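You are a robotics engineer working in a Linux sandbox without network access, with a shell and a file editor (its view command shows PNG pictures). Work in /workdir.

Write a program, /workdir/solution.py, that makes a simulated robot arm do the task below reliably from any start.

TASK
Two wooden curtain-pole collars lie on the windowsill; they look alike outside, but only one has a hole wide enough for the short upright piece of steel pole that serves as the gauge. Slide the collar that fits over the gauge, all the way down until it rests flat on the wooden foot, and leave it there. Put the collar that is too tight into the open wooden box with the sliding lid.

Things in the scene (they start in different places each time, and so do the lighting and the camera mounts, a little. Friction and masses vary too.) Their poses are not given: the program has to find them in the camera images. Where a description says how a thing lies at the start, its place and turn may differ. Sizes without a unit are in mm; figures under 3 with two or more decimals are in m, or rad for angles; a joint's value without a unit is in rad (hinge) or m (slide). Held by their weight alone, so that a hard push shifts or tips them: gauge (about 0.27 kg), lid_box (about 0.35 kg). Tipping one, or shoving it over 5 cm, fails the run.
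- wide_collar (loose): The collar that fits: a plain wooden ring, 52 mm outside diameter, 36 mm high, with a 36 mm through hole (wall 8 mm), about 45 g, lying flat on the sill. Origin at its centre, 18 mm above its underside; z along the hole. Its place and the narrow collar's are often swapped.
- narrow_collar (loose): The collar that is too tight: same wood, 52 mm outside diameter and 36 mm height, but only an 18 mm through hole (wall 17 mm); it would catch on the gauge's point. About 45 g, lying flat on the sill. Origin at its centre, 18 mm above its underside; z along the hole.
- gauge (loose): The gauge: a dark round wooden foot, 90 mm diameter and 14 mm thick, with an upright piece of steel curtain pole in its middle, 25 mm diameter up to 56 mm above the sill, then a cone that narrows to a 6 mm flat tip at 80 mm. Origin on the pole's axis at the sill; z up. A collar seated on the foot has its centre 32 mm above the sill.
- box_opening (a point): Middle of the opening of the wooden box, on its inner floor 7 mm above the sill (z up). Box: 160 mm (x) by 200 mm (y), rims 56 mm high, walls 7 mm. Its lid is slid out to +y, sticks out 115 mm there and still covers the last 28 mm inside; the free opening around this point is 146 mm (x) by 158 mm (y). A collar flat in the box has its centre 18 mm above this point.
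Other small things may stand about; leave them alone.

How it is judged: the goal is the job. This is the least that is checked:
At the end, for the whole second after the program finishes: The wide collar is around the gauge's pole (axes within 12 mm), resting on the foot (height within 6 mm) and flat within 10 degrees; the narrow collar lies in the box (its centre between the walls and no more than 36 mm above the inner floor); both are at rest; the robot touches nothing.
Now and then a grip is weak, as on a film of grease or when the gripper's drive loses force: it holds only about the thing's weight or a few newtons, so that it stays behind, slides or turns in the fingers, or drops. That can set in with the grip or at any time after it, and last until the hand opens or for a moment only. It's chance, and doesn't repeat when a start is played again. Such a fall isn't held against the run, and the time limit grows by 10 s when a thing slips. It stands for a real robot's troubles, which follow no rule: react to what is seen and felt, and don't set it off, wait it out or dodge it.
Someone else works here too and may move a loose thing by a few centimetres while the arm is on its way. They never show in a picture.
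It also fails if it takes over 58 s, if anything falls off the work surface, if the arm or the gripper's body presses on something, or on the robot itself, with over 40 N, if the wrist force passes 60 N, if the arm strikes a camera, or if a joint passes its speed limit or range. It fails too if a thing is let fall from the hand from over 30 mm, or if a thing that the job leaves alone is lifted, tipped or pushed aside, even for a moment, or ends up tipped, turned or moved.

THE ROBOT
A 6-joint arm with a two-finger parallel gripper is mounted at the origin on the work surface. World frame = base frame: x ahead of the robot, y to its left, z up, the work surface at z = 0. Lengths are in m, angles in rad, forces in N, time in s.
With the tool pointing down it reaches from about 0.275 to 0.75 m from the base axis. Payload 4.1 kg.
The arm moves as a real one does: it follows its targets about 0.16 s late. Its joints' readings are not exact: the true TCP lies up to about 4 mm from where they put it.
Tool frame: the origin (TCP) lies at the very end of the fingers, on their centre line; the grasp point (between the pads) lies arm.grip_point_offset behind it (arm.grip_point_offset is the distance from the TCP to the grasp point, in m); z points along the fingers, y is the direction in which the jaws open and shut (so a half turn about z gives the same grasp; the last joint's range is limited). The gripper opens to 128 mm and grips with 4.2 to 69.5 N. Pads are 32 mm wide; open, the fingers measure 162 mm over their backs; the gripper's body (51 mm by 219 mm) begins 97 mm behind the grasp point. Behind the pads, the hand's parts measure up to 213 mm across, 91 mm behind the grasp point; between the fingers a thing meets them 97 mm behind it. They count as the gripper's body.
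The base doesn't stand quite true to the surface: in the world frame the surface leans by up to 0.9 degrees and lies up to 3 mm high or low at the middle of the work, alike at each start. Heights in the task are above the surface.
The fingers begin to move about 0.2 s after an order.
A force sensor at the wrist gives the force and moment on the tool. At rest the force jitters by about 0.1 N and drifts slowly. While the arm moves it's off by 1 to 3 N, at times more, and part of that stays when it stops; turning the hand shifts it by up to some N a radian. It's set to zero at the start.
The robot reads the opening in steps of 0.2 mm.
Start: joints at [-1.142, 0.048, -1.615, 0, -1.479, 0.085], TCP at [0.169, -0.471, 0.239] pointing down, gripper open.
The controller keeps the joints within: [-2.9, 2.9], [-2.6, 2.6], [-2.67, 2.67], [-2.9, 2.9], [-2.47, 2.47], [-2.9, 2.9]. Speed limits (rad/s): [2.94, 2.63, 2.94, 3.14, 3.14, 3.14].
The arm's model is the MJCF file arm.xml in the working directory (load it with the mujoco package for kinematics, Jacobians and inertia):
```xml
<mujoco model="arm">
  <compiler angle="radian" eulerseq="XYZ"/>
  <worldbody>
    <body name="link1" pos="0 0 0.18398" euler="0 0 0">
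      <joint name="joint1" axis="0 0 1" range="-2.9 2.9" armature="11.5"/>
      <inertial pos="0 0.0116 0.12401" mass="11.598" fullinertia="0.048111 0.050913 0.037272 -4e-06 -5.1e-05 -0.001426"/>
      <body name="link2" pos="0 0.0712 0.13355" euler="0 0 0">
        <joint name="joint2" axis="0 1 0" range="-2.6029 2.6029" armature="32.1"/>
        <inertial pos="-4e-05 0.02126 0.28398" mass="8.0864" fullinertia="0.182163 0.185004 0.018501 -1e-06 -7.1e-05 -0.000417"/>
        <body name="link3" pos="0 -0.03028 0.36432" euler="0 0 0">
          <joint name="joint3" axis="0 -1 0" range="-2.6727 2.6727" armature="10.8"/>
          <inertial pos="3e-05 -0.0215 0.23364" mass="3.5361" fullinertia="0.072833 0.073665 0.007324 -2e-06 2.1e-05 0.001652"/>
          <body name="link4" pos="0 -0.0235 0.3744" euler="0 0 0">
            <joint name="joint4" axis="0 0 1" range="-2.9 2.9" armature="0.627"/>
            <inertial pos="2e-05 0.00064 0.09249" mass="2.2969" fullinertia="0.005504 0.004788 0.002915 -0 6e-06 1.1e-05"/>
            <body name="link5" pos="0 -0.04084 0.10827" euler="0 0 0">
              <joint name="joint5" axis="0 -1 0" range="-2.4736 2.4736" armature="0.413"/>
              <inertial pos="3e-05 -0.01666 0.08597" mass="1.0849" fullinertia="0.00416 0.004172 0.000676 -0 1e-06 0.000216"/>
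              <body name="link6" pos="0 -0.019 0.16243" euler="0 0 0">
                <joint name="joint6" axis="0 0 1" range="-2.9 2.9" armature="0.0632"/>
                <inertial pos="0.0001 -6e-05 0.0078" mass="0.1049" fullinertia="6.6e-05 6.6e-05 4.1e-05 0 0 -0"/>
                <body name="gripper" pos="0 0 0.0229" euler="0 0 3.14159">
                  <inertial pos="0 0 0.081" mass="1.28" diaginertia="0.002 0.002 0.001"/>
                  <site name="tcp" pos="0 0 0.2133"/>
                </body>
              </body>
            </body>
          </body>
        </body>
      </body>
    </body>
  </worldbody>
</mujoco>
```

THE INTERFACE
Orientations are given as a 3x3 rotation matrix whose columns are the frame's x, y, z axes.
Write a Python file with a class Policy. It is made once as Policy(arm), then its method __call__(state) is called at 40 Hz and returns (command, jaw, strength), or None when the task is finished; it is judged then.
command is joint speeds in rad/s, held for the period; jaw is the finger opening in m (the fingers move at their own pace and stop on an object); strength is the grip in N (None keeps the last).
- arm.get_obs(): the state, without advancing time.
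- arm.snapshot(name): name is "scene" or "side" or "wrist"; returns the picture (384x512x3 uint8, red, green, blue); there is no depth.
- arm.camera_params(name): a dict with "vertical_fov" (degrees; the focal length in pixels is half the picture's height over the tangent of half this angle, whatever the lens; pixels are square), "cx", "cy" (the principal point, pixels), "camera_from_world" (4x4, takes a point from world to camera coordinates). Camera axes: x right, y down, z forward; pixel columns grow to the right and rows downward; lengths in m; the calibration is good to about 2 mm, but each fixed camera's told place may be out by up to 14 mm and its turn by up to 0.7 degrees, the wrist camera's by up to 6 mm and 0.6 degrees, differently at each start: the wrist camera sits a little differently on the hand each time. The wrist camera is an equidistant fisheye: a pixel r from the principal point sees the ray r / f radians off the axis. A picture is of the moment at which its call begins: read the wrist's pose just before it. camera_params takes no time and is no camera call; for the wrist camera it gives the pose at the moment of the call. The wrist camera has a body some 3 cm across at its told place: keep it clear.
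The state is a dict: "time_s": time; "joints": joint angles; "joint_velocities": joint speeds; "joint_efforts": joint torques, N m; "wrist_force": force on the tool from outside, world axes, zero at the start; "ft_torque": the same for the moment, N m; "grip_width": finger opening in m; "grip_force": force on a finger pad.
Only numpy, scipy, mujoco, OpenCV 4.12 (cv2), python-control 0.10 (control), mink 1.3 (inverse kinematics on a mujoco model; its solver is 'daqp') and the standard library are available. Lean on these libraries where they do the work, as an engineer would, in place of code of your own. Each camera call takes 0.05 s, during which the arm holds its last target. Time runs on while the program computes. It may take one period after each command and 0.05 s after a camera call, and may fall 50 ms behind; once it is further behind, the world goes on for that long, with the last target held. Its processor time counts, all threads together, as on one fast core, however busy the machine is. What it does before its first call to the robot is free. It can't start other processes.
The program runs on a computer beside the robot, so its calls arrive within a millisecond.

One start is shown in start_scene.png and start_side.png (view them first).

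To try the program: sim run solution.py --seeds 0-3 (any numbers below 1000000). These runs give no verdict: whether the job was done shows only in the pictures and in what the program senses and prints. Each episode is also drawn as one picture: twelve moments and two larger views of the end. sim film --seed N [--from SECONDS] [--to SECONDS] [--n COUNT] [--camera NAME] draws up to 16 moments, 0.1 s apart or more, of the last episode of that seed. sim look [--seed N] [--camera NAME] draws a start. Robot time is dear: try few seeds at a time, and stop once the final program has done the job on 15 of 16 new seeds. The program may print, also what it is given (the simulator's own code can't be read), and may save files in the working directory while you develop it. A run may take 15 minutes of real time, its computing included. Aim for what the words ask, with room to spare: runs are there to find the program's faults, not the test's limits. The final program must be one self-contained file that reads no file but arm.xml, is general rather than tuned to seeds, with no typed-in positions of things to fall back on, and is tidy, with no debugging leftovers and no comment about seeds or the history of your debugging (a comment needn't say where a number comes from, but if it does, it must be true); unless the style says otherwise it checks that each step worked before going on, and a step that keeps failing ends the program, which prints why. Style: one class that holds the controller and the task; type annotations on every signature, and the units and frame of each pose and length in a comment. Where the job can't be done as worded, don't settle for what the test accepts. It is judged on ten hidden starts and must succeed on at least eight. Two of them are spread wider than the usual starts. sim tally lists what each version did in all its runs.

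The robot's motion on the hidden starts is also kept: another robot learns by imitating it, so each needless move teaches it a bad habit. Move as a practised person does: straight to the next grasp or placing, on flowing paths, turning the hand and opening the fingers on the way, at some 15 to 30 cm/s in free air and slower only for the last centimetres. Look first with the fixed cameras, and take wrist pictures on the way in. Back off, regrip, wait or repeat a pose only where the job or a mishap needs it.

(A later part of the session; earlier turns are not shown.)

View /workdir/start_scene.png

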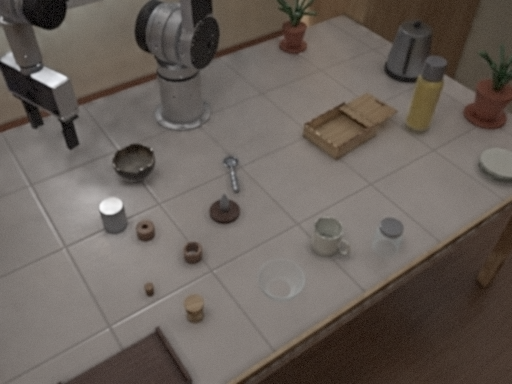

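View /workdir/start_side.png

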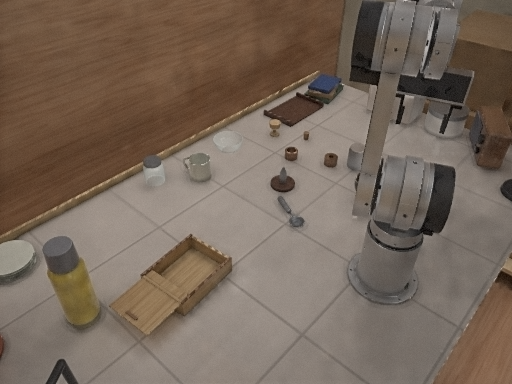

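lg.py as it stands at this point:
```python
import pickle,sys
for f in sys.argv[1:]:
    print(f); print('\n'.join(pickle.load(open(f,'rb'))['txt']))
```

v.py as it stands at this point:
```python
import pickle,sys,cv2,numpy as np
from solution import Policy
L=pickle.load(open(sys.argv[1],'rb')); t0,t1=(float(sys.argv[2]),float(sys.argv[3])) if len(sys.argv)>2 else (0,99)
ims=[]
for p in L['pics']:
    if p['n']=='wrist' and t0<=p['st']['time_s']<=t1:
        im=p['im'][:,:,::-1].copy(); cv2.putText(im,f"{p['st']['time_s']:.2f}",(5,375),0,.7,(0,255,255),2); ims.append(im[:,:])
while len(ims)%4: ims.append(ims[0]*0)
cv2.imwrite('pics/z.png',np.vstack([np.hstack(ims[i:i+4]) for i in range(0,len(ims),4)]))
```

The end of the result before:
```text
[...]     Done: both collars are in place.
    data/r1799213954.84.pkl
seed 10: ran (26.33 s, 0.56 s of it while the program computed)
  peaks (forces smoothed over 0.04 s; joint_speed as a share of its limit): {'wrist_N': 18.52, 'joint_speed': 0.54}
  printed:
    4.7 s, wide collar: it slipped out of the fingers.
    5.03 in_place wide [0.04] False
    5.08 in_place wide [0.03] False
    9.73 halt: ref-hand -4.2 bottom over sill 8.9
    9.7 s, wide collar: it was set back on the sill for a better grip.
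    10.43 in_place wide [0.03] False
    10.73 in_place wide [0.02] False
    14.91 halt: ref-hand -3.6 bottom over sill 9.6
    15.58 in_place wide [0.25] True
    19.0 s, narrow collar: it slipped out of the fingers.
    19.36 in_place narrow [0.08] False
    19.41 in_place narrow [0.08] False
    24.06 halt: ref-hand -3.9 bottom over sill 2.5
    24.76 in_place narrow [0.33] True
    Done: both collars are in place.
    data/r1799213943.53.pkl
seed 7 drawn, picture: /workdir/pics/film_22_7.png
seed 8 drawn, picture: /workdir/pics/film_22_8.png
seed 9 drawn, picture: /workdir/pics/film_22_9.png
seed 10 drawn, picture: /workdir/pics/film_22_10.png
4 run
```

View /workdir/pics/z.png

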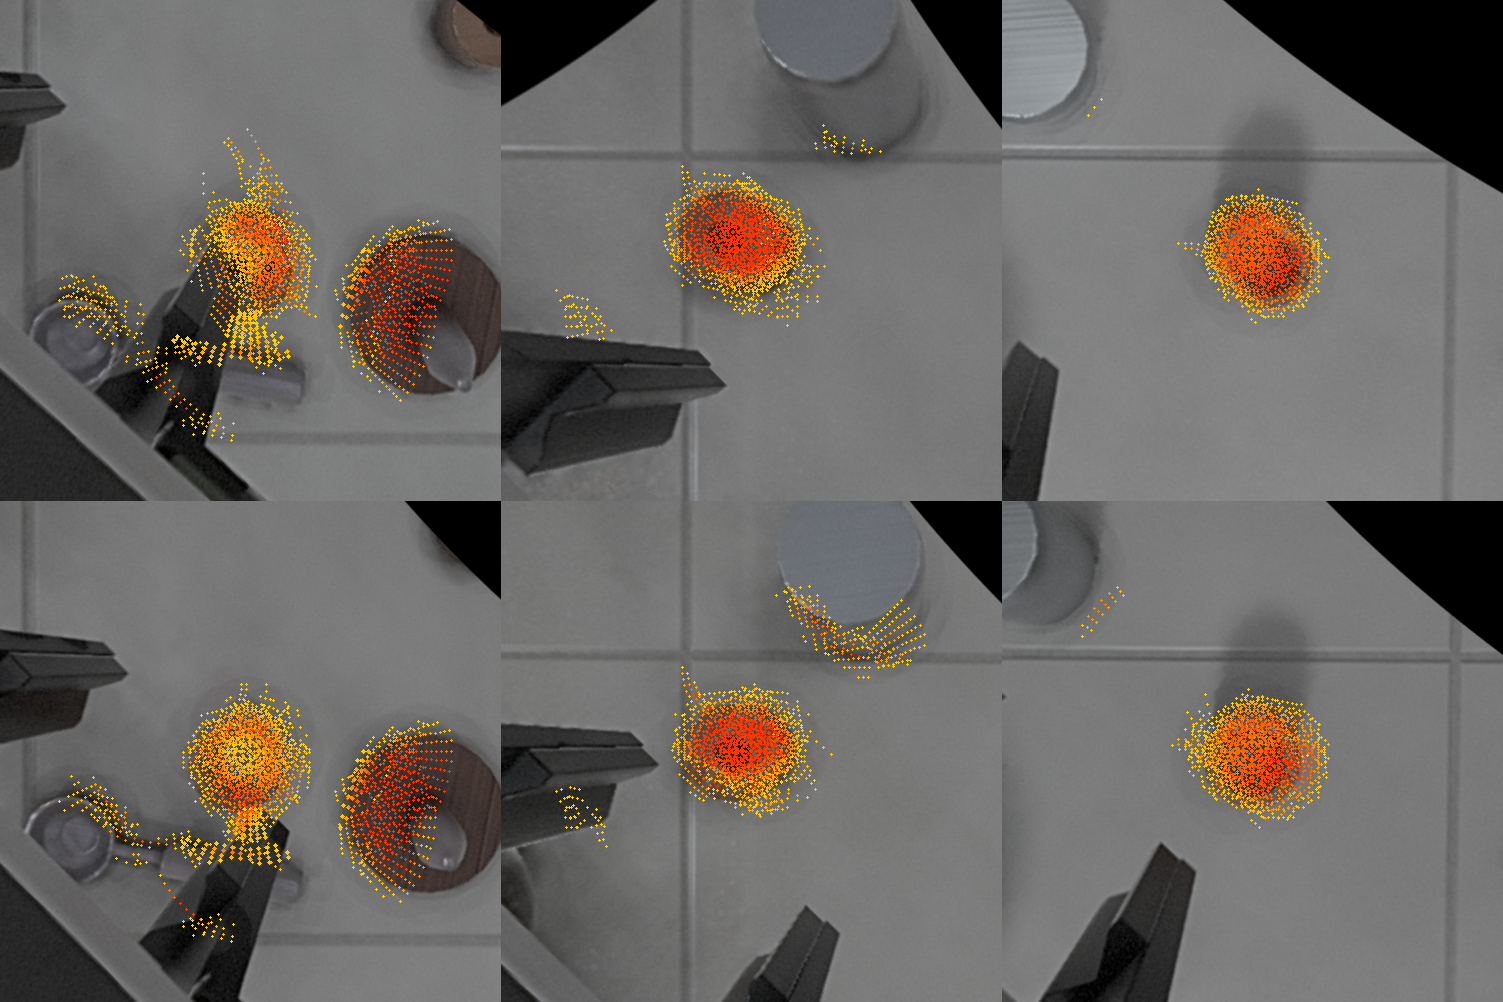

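```bash
cd /workdir; sim film --seed 7 --from 19.4 --to 21.2 --n 12 --camera wrist; python3 lg.py data/r1799213986.19.pkl | cut -c1-150 | awk '$1>4.9'; python3 v.py data/r1799213986.19.pkl 19 30.5; python3 -c "
import cv2;i=cv2.imread('pics/z.png');cv2.imwrite('pics/z.png',cv2.resize(i,None,fx=.6,fy=.6,interpolation=cv2.INTER_AREA))"; ls -t pics | head -3
```

View /workdir/pics/z.png

```text
picture: /workdir/pics/part_0_7.png
data/r1799213986.19.pkl
5.10 gauge 0.8 [443.2 -67.2   2.9] ax [0. 0. 1.] hand [ 482. -186.  141.] ang [18.  0.] held [-1.3  0.8 14. ] -0.9 0.90
5.96 wide 1.0 [ 535.6 -116.6   23.9] ax [0.85 0.52 0.  ] hand [460. -99. 141.] ang [17.  0.] held [-1.3  0.8 14. ] -0.9 0.90
6.31 wide 1.3 [ 534.3 -116.4   20.6] ax [0.85 0.52 0.02] hand [ 518. -110.  118.] ang [ 26. -15.] held [-1.3  0.8 14. ] -0.9 0.90
6.66 wide 1.9 [ 535.  -114.6   25. ] ax [ 0.86  0.52 -0.03] hand [ 536. -118.   94.] ang [ 31. -25.] held [-1.3  0.8 14. ] -0.9 0.90
10.93 wide 0.8 [ 545.5 -114.3   20.7] ax [-0.01  0.02  1.  ] hand [ 537. -115.  107.] ang [24. 21.] held [ 3.9 -0.2 -9.4] 61.5 1.00
11.26 wide 0.4 [ 545.2 -114.5   19.6] ax [-0.02  0.01  1.  ] hand [ 546. -115.  101.] ang [18.  5.] held [ 3.9 -0.2 -9.4] 61.5 1.00
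12.66 gauge 1.6 [444.7 -67.8   3.2] ax [0. 0. 1.] hand [ 544. -114.   55.] ang [17.  0.] held [ 0.1  0.5 -8.5] -1.7 0.85
13.01 gauge 0.6 [444.  -67.9   3.4] ax [0. 0. 1.] hand [ 530. -107.  123.] ang [17.  0.] held [-0.3  0.3 -8. ] -0.6 0.96
13.36 gauge 0.8 [444.4 -67.2   3.8] ax [0. 0. 1.] hand [470. -79. 129.] ang [17.  0.] held [-0.3  0.3 -8. ] -0.6 0.96
13.68 gauge 0.8 [445.1 -66.8   4.3] ax [0. 0. 1.] hand [450. -69.  99.] ang [17.  0.] held [-0.3  0.3 -8. ] -0.6 0.96
15.66 narrow 18.1 [ 403.3 -329.3   23.4] ax [0. 0. 1.] hand [445. -78. 119.] ang [2. 0.] held [-0.3  0.3 -8. ] -0.6 0.96
16.01 narrow 0.4 [ 402.9 -329.3   23.1] ax [0. 0. 1.] hand [ 436. -161.  157.] ang [-10.   0.] held [-0.3  0.3 -8. ] -0.6 0.96
16.33 narrow 1.2 [ 402.2 -328.4   22.5] ax [0. 0. 1.] hand [ 418. -248.  142.] ang [-11.   0.] held [-0.3  0.3 -8. ] -0.6 0.96
16.68 narrow 1.0 [ 402.1 -327.4   23. ] ax [0. 0. 1.] hand [ 407. -309.  117.] ang [-11.   0.] held [-0.3  0.3 -8. ] -0.6 0.96
17.01 narrow 0.8 [ 402.  -326.6   22.1] ax [0. 0. 1.] hand [ 405. -327.   74.] ang [-11.   0.] held [-0.3  0.3 -8. ] -0.6 0.96
19.13 box 22.9 [557.9 147.3   0.7] ax [0. 0. 1.] hand [ 467. -161.  143.] ang [-11.   0.] held [-1.2  0.3 -7.3] 1.5 1.00
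19.97 narrow 12.5 [505.7 272.2  30.3] ax [0.16 0.99 0.05] hand [497. -54. 144.] ang [-4.  0.] held [-1.2  0.3 -7.3] 1.5 1.00
20.29 narrow None [505.7 272.2  30.3] ax [0.16 0.99 0.05] hand [501.  20. 166.] ang [15.  6.] held [-1.2  0.3 -7.3] 1.5 1.00
20.62 narrow None [505.7 272.2  30.3] ax [0.16 0.99 0.05] hand [504. 111. 165.] ang [39. 13.] held [-1.2  0.3 -7.3] 1.5 1.00
20.97 narrow None [505.7 272.2  30.3] ax [0.16 0.99 0.05] hand [506. 204. 144.] ang [63. 21.] held [-1.2  0.3 -7.3] 1.5 1.00
21.29 narrow None [505.7 272.2  30.3] ax [0.16 0.99 0.05] hand [505. 257. 119.] ang [78. 25.] held [-1.2  0.3 -7.3] 1.5 1.00
21.62 narrow None [505.7 272.2  30.3] ax [0.16 0.99 0.05] hand [506. 271. 103.] ang [81. 26.] held [-1.2  0.3 -7.3] 1.5 1.00
21.97 narrow None [505.7 272.2  30.3] ax [0.16 0.99 0.05] hand [507. 272. 101.] ang [81. 26.] held [-1.2  0.3 -7.3] 1.5 1.00
22.29 narrow None [505.7 272.2  30.3] ax [0.16 0.99 0.05] hand [506. 272. 100.] ang [81. 26.] held [-1.2  0.3 -7.3] 1.5 1.00
23.06 narrow None [640.4 154.8  20.8] ax [-0.1  -0.99  0.06] hand [507. 272. 114.] ang [73. 19.] held [-1.2  0.3 -7.3] 1.5 1.00
23.38 narrow None [640.4 154.8  20.8] ax [-0.1  -0.99  0.06] hand [553. 234. 144.] ang [53.  7.] held [-1.2  0.3 -7.3] 1.5 1.00
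23.71 narrow None [640.4 154.8  20.8] ax [-0.1  -0.99  0.06] hand [609. 181. 131.] ang [44.  1.] held [-1.2  0.3 -7.3] 1.5 1.00
24.06 narrow 45.1 [630.1 198.7  66.4] ax [ 0.99 -0.07 -0.12] hand [636. 159. 107.] ang [42.  0.] held [-1.2  0.3 -7.3] 1.5 1.00
24.43 narrow None [630.1 198.7  66.4] ax [ 0.99 -0.07 -0.12] hand [635. 170. 115.] ang [24. 11.] held [-1.2  0.3 -7.3] 1.5 1.00
26.43 narrow 2.5 [479.7 209.1  25.4] ax [-0.36  0.03  0.93] hand [632. 200. 110.] ang [-4. 21.] held [-1.2  0.3 -7.3] 1.5 1.00
26.76 narrow None [479.7 209.1  25.4] ax [-0.36  0.03  0.93] hand [594. 201. 131.] ang [11. 13.] held [-1.2  0.3 -7.3] 1.5 1.00
27.08 narrow None [479.7 209.1  25.4] ax [-0.36  0.03  0.93] hand [514. 208. 136.] ang [35.  7.] held [-1.2  0.3 -7.3] 1.5 1.00
27.43 narrow None [479.7 209.1  25.4] ax [-0.36  0.03  0.93] hand [482. 209. 111.] ang [56.  2.] held [-1.2  0.3 -7.3] 1.5 1.00
27.76 narrow None [479.7 209.1  25.4] ax [-0.36  0.03  0.93] hand [480. 210.  69.] ang [63.  0.] held [-1.2  0.3 -7.3] 1.5 1.00
31.12 narrow None [ 393.6 -176.5   30.4] ax [ 1.   -0.05  0.  ] hand [463. 126. 158.] ang [24.  0.] held [-1.2  0.3 -7.3] 1.5 1.00
31.47 narrow 20.1 [ 403.2 -158.9   33.3] ax [ 1.    0.05 -0.  ] hand [442.  31. 166.] ang [8. 0.] held [-1.2  0.3 -7.3] 1.5 1.00
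31.79 narrow None [ 403.2 -158.9   33.3] ax [ 1.    0.05 -0.  ] hand [427. -57. 149.] ang [  4. -14.] held [-1.2  0.3 -7.3] 1.5 1.00
32.12 narrow 3.6 [ 402.5 -162.3   31. ] ax [1.   0.05 0.  ] hand [ 409. -125.  130.] ang [  3. -24.] held [-1.2  0.3 -7.3] 1.5 1.00
32.47 narrow 1.4 [ 401.8 -161.1   25.2] ax [ 1.    0.03 -0.01] hand [ 406. -160.   99.] ang [  3. -26.] held [-1.2  0.3 -7.3] 1.5 1.00
36.97 narrow 0.3 [ 408.5 -161.2   20.9] ax [-0.02  0.01  1.  ] hand [ 404. -161.  106.] ang [ 3. 19.] held [  4.4  -0.1 -11.4] 61.6 1.00
37.32 narrow 0.7 [ 409.1 -161.5   20.9] ax [-0.03  0.01  1.  ] hand [ 407. -162.  110.] ang [20.  7.] held [  4.4  -0.1 -11.4] 61.6 1.00
37.64 narrow 0.8 [ 409.  -162.2   18.3] ax [-0.04 -0.02  1.  ] hand [ 410. -161.   98.] ang [36.  2.] held [  4.4  -0.1 -11.4] 61.6 1.00
39.69 box 1.5 [559.1 146.5   4.5] ax [0. 0. 1.] hand [455. -72. 144.] ang [40.  0.] held [-0.2  0.4 -8.2] 2.1 1.00
40.02 box 2.3 [561.  147.8   2.8] ax [0. 0. 1.] hand [493.  10. 141.] ang [40.  0.] held [-0.2  0.4 -8.2] 2.1 1.00
40.37 box 1.4 [ 5.614e+02  1.465e+02 -1.000e-01] ax [0. 0. 1.] hand [535.  93. 135.] ang [40.  0.] held [-0.2  0.4 -8.2] 2.1 1.00
40.72 box 1.1 [5.615e+02 1.454e+02 1.000e-01] ax [0. 0. 1.] hand [557. 137. 118.] ang [40.  0.] held [-0.2  0.4 -8.2] 2.1 1.00
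z.png
part_0_7.png
film_22_10.png
```

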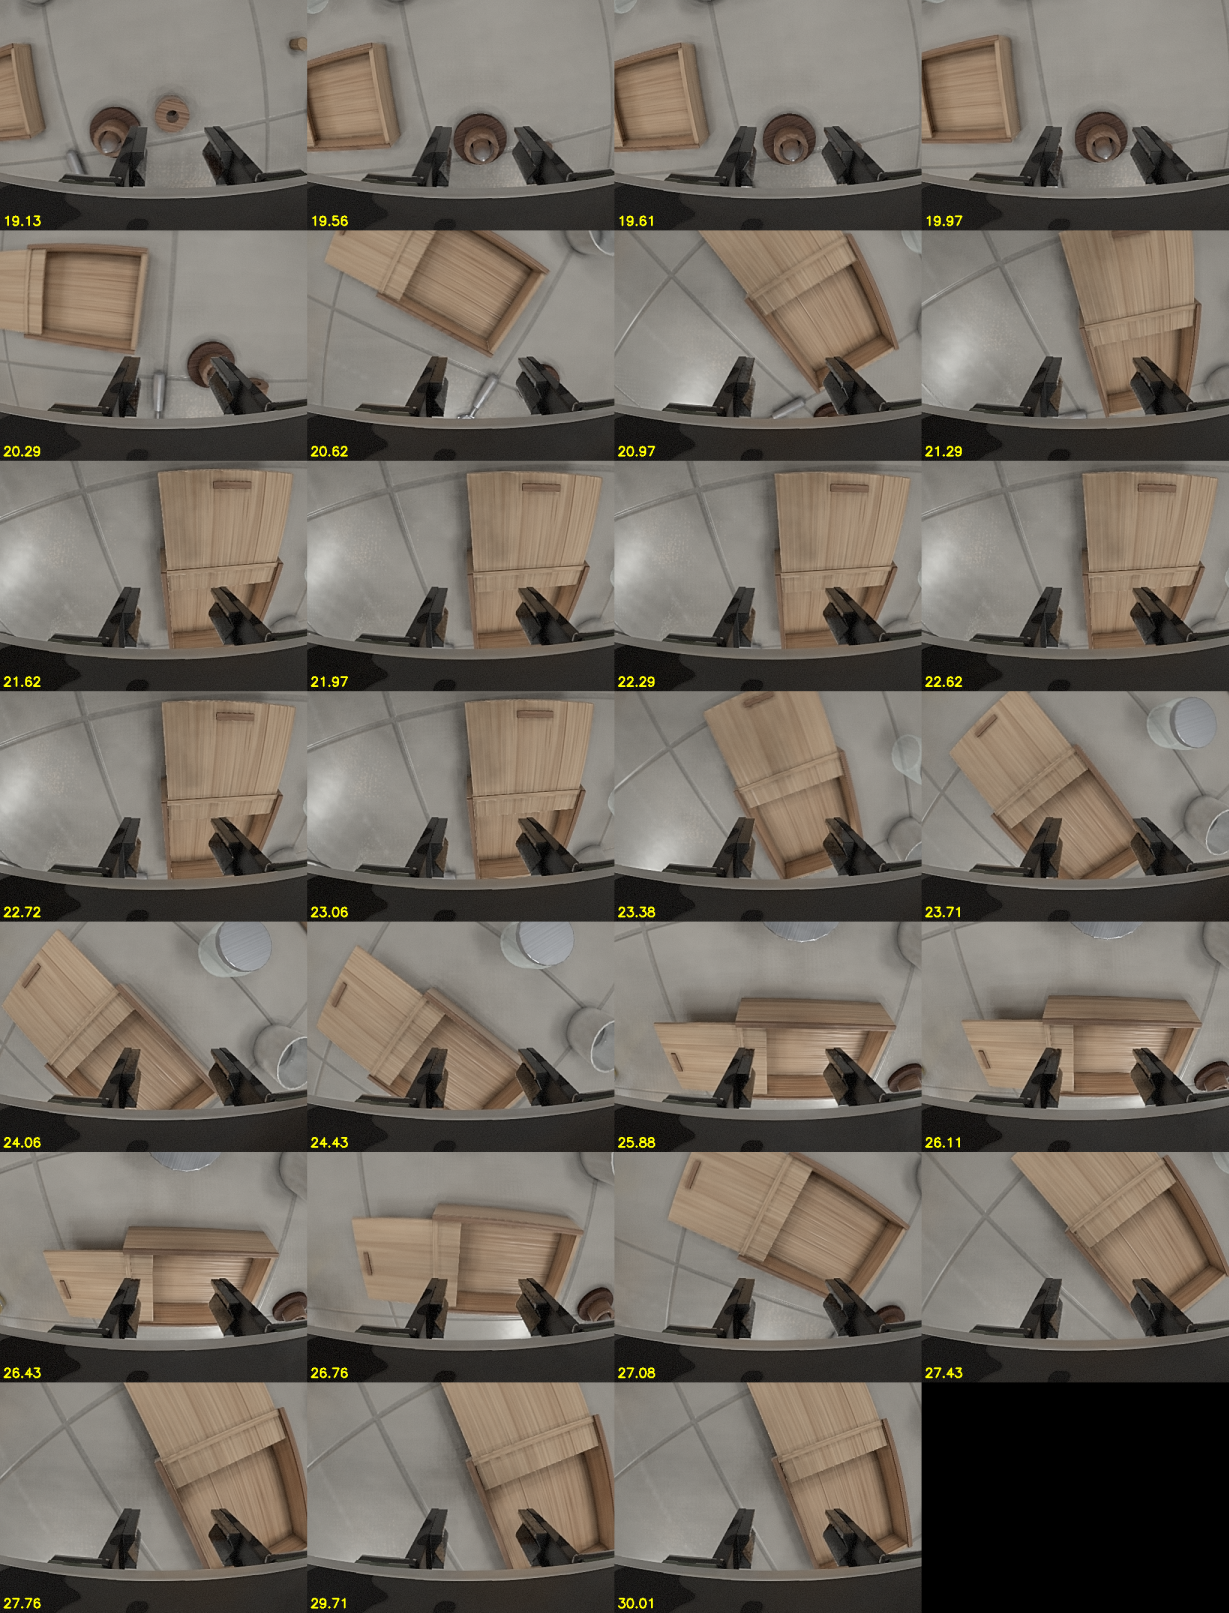

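View /workdir/pics/part_0_7.png

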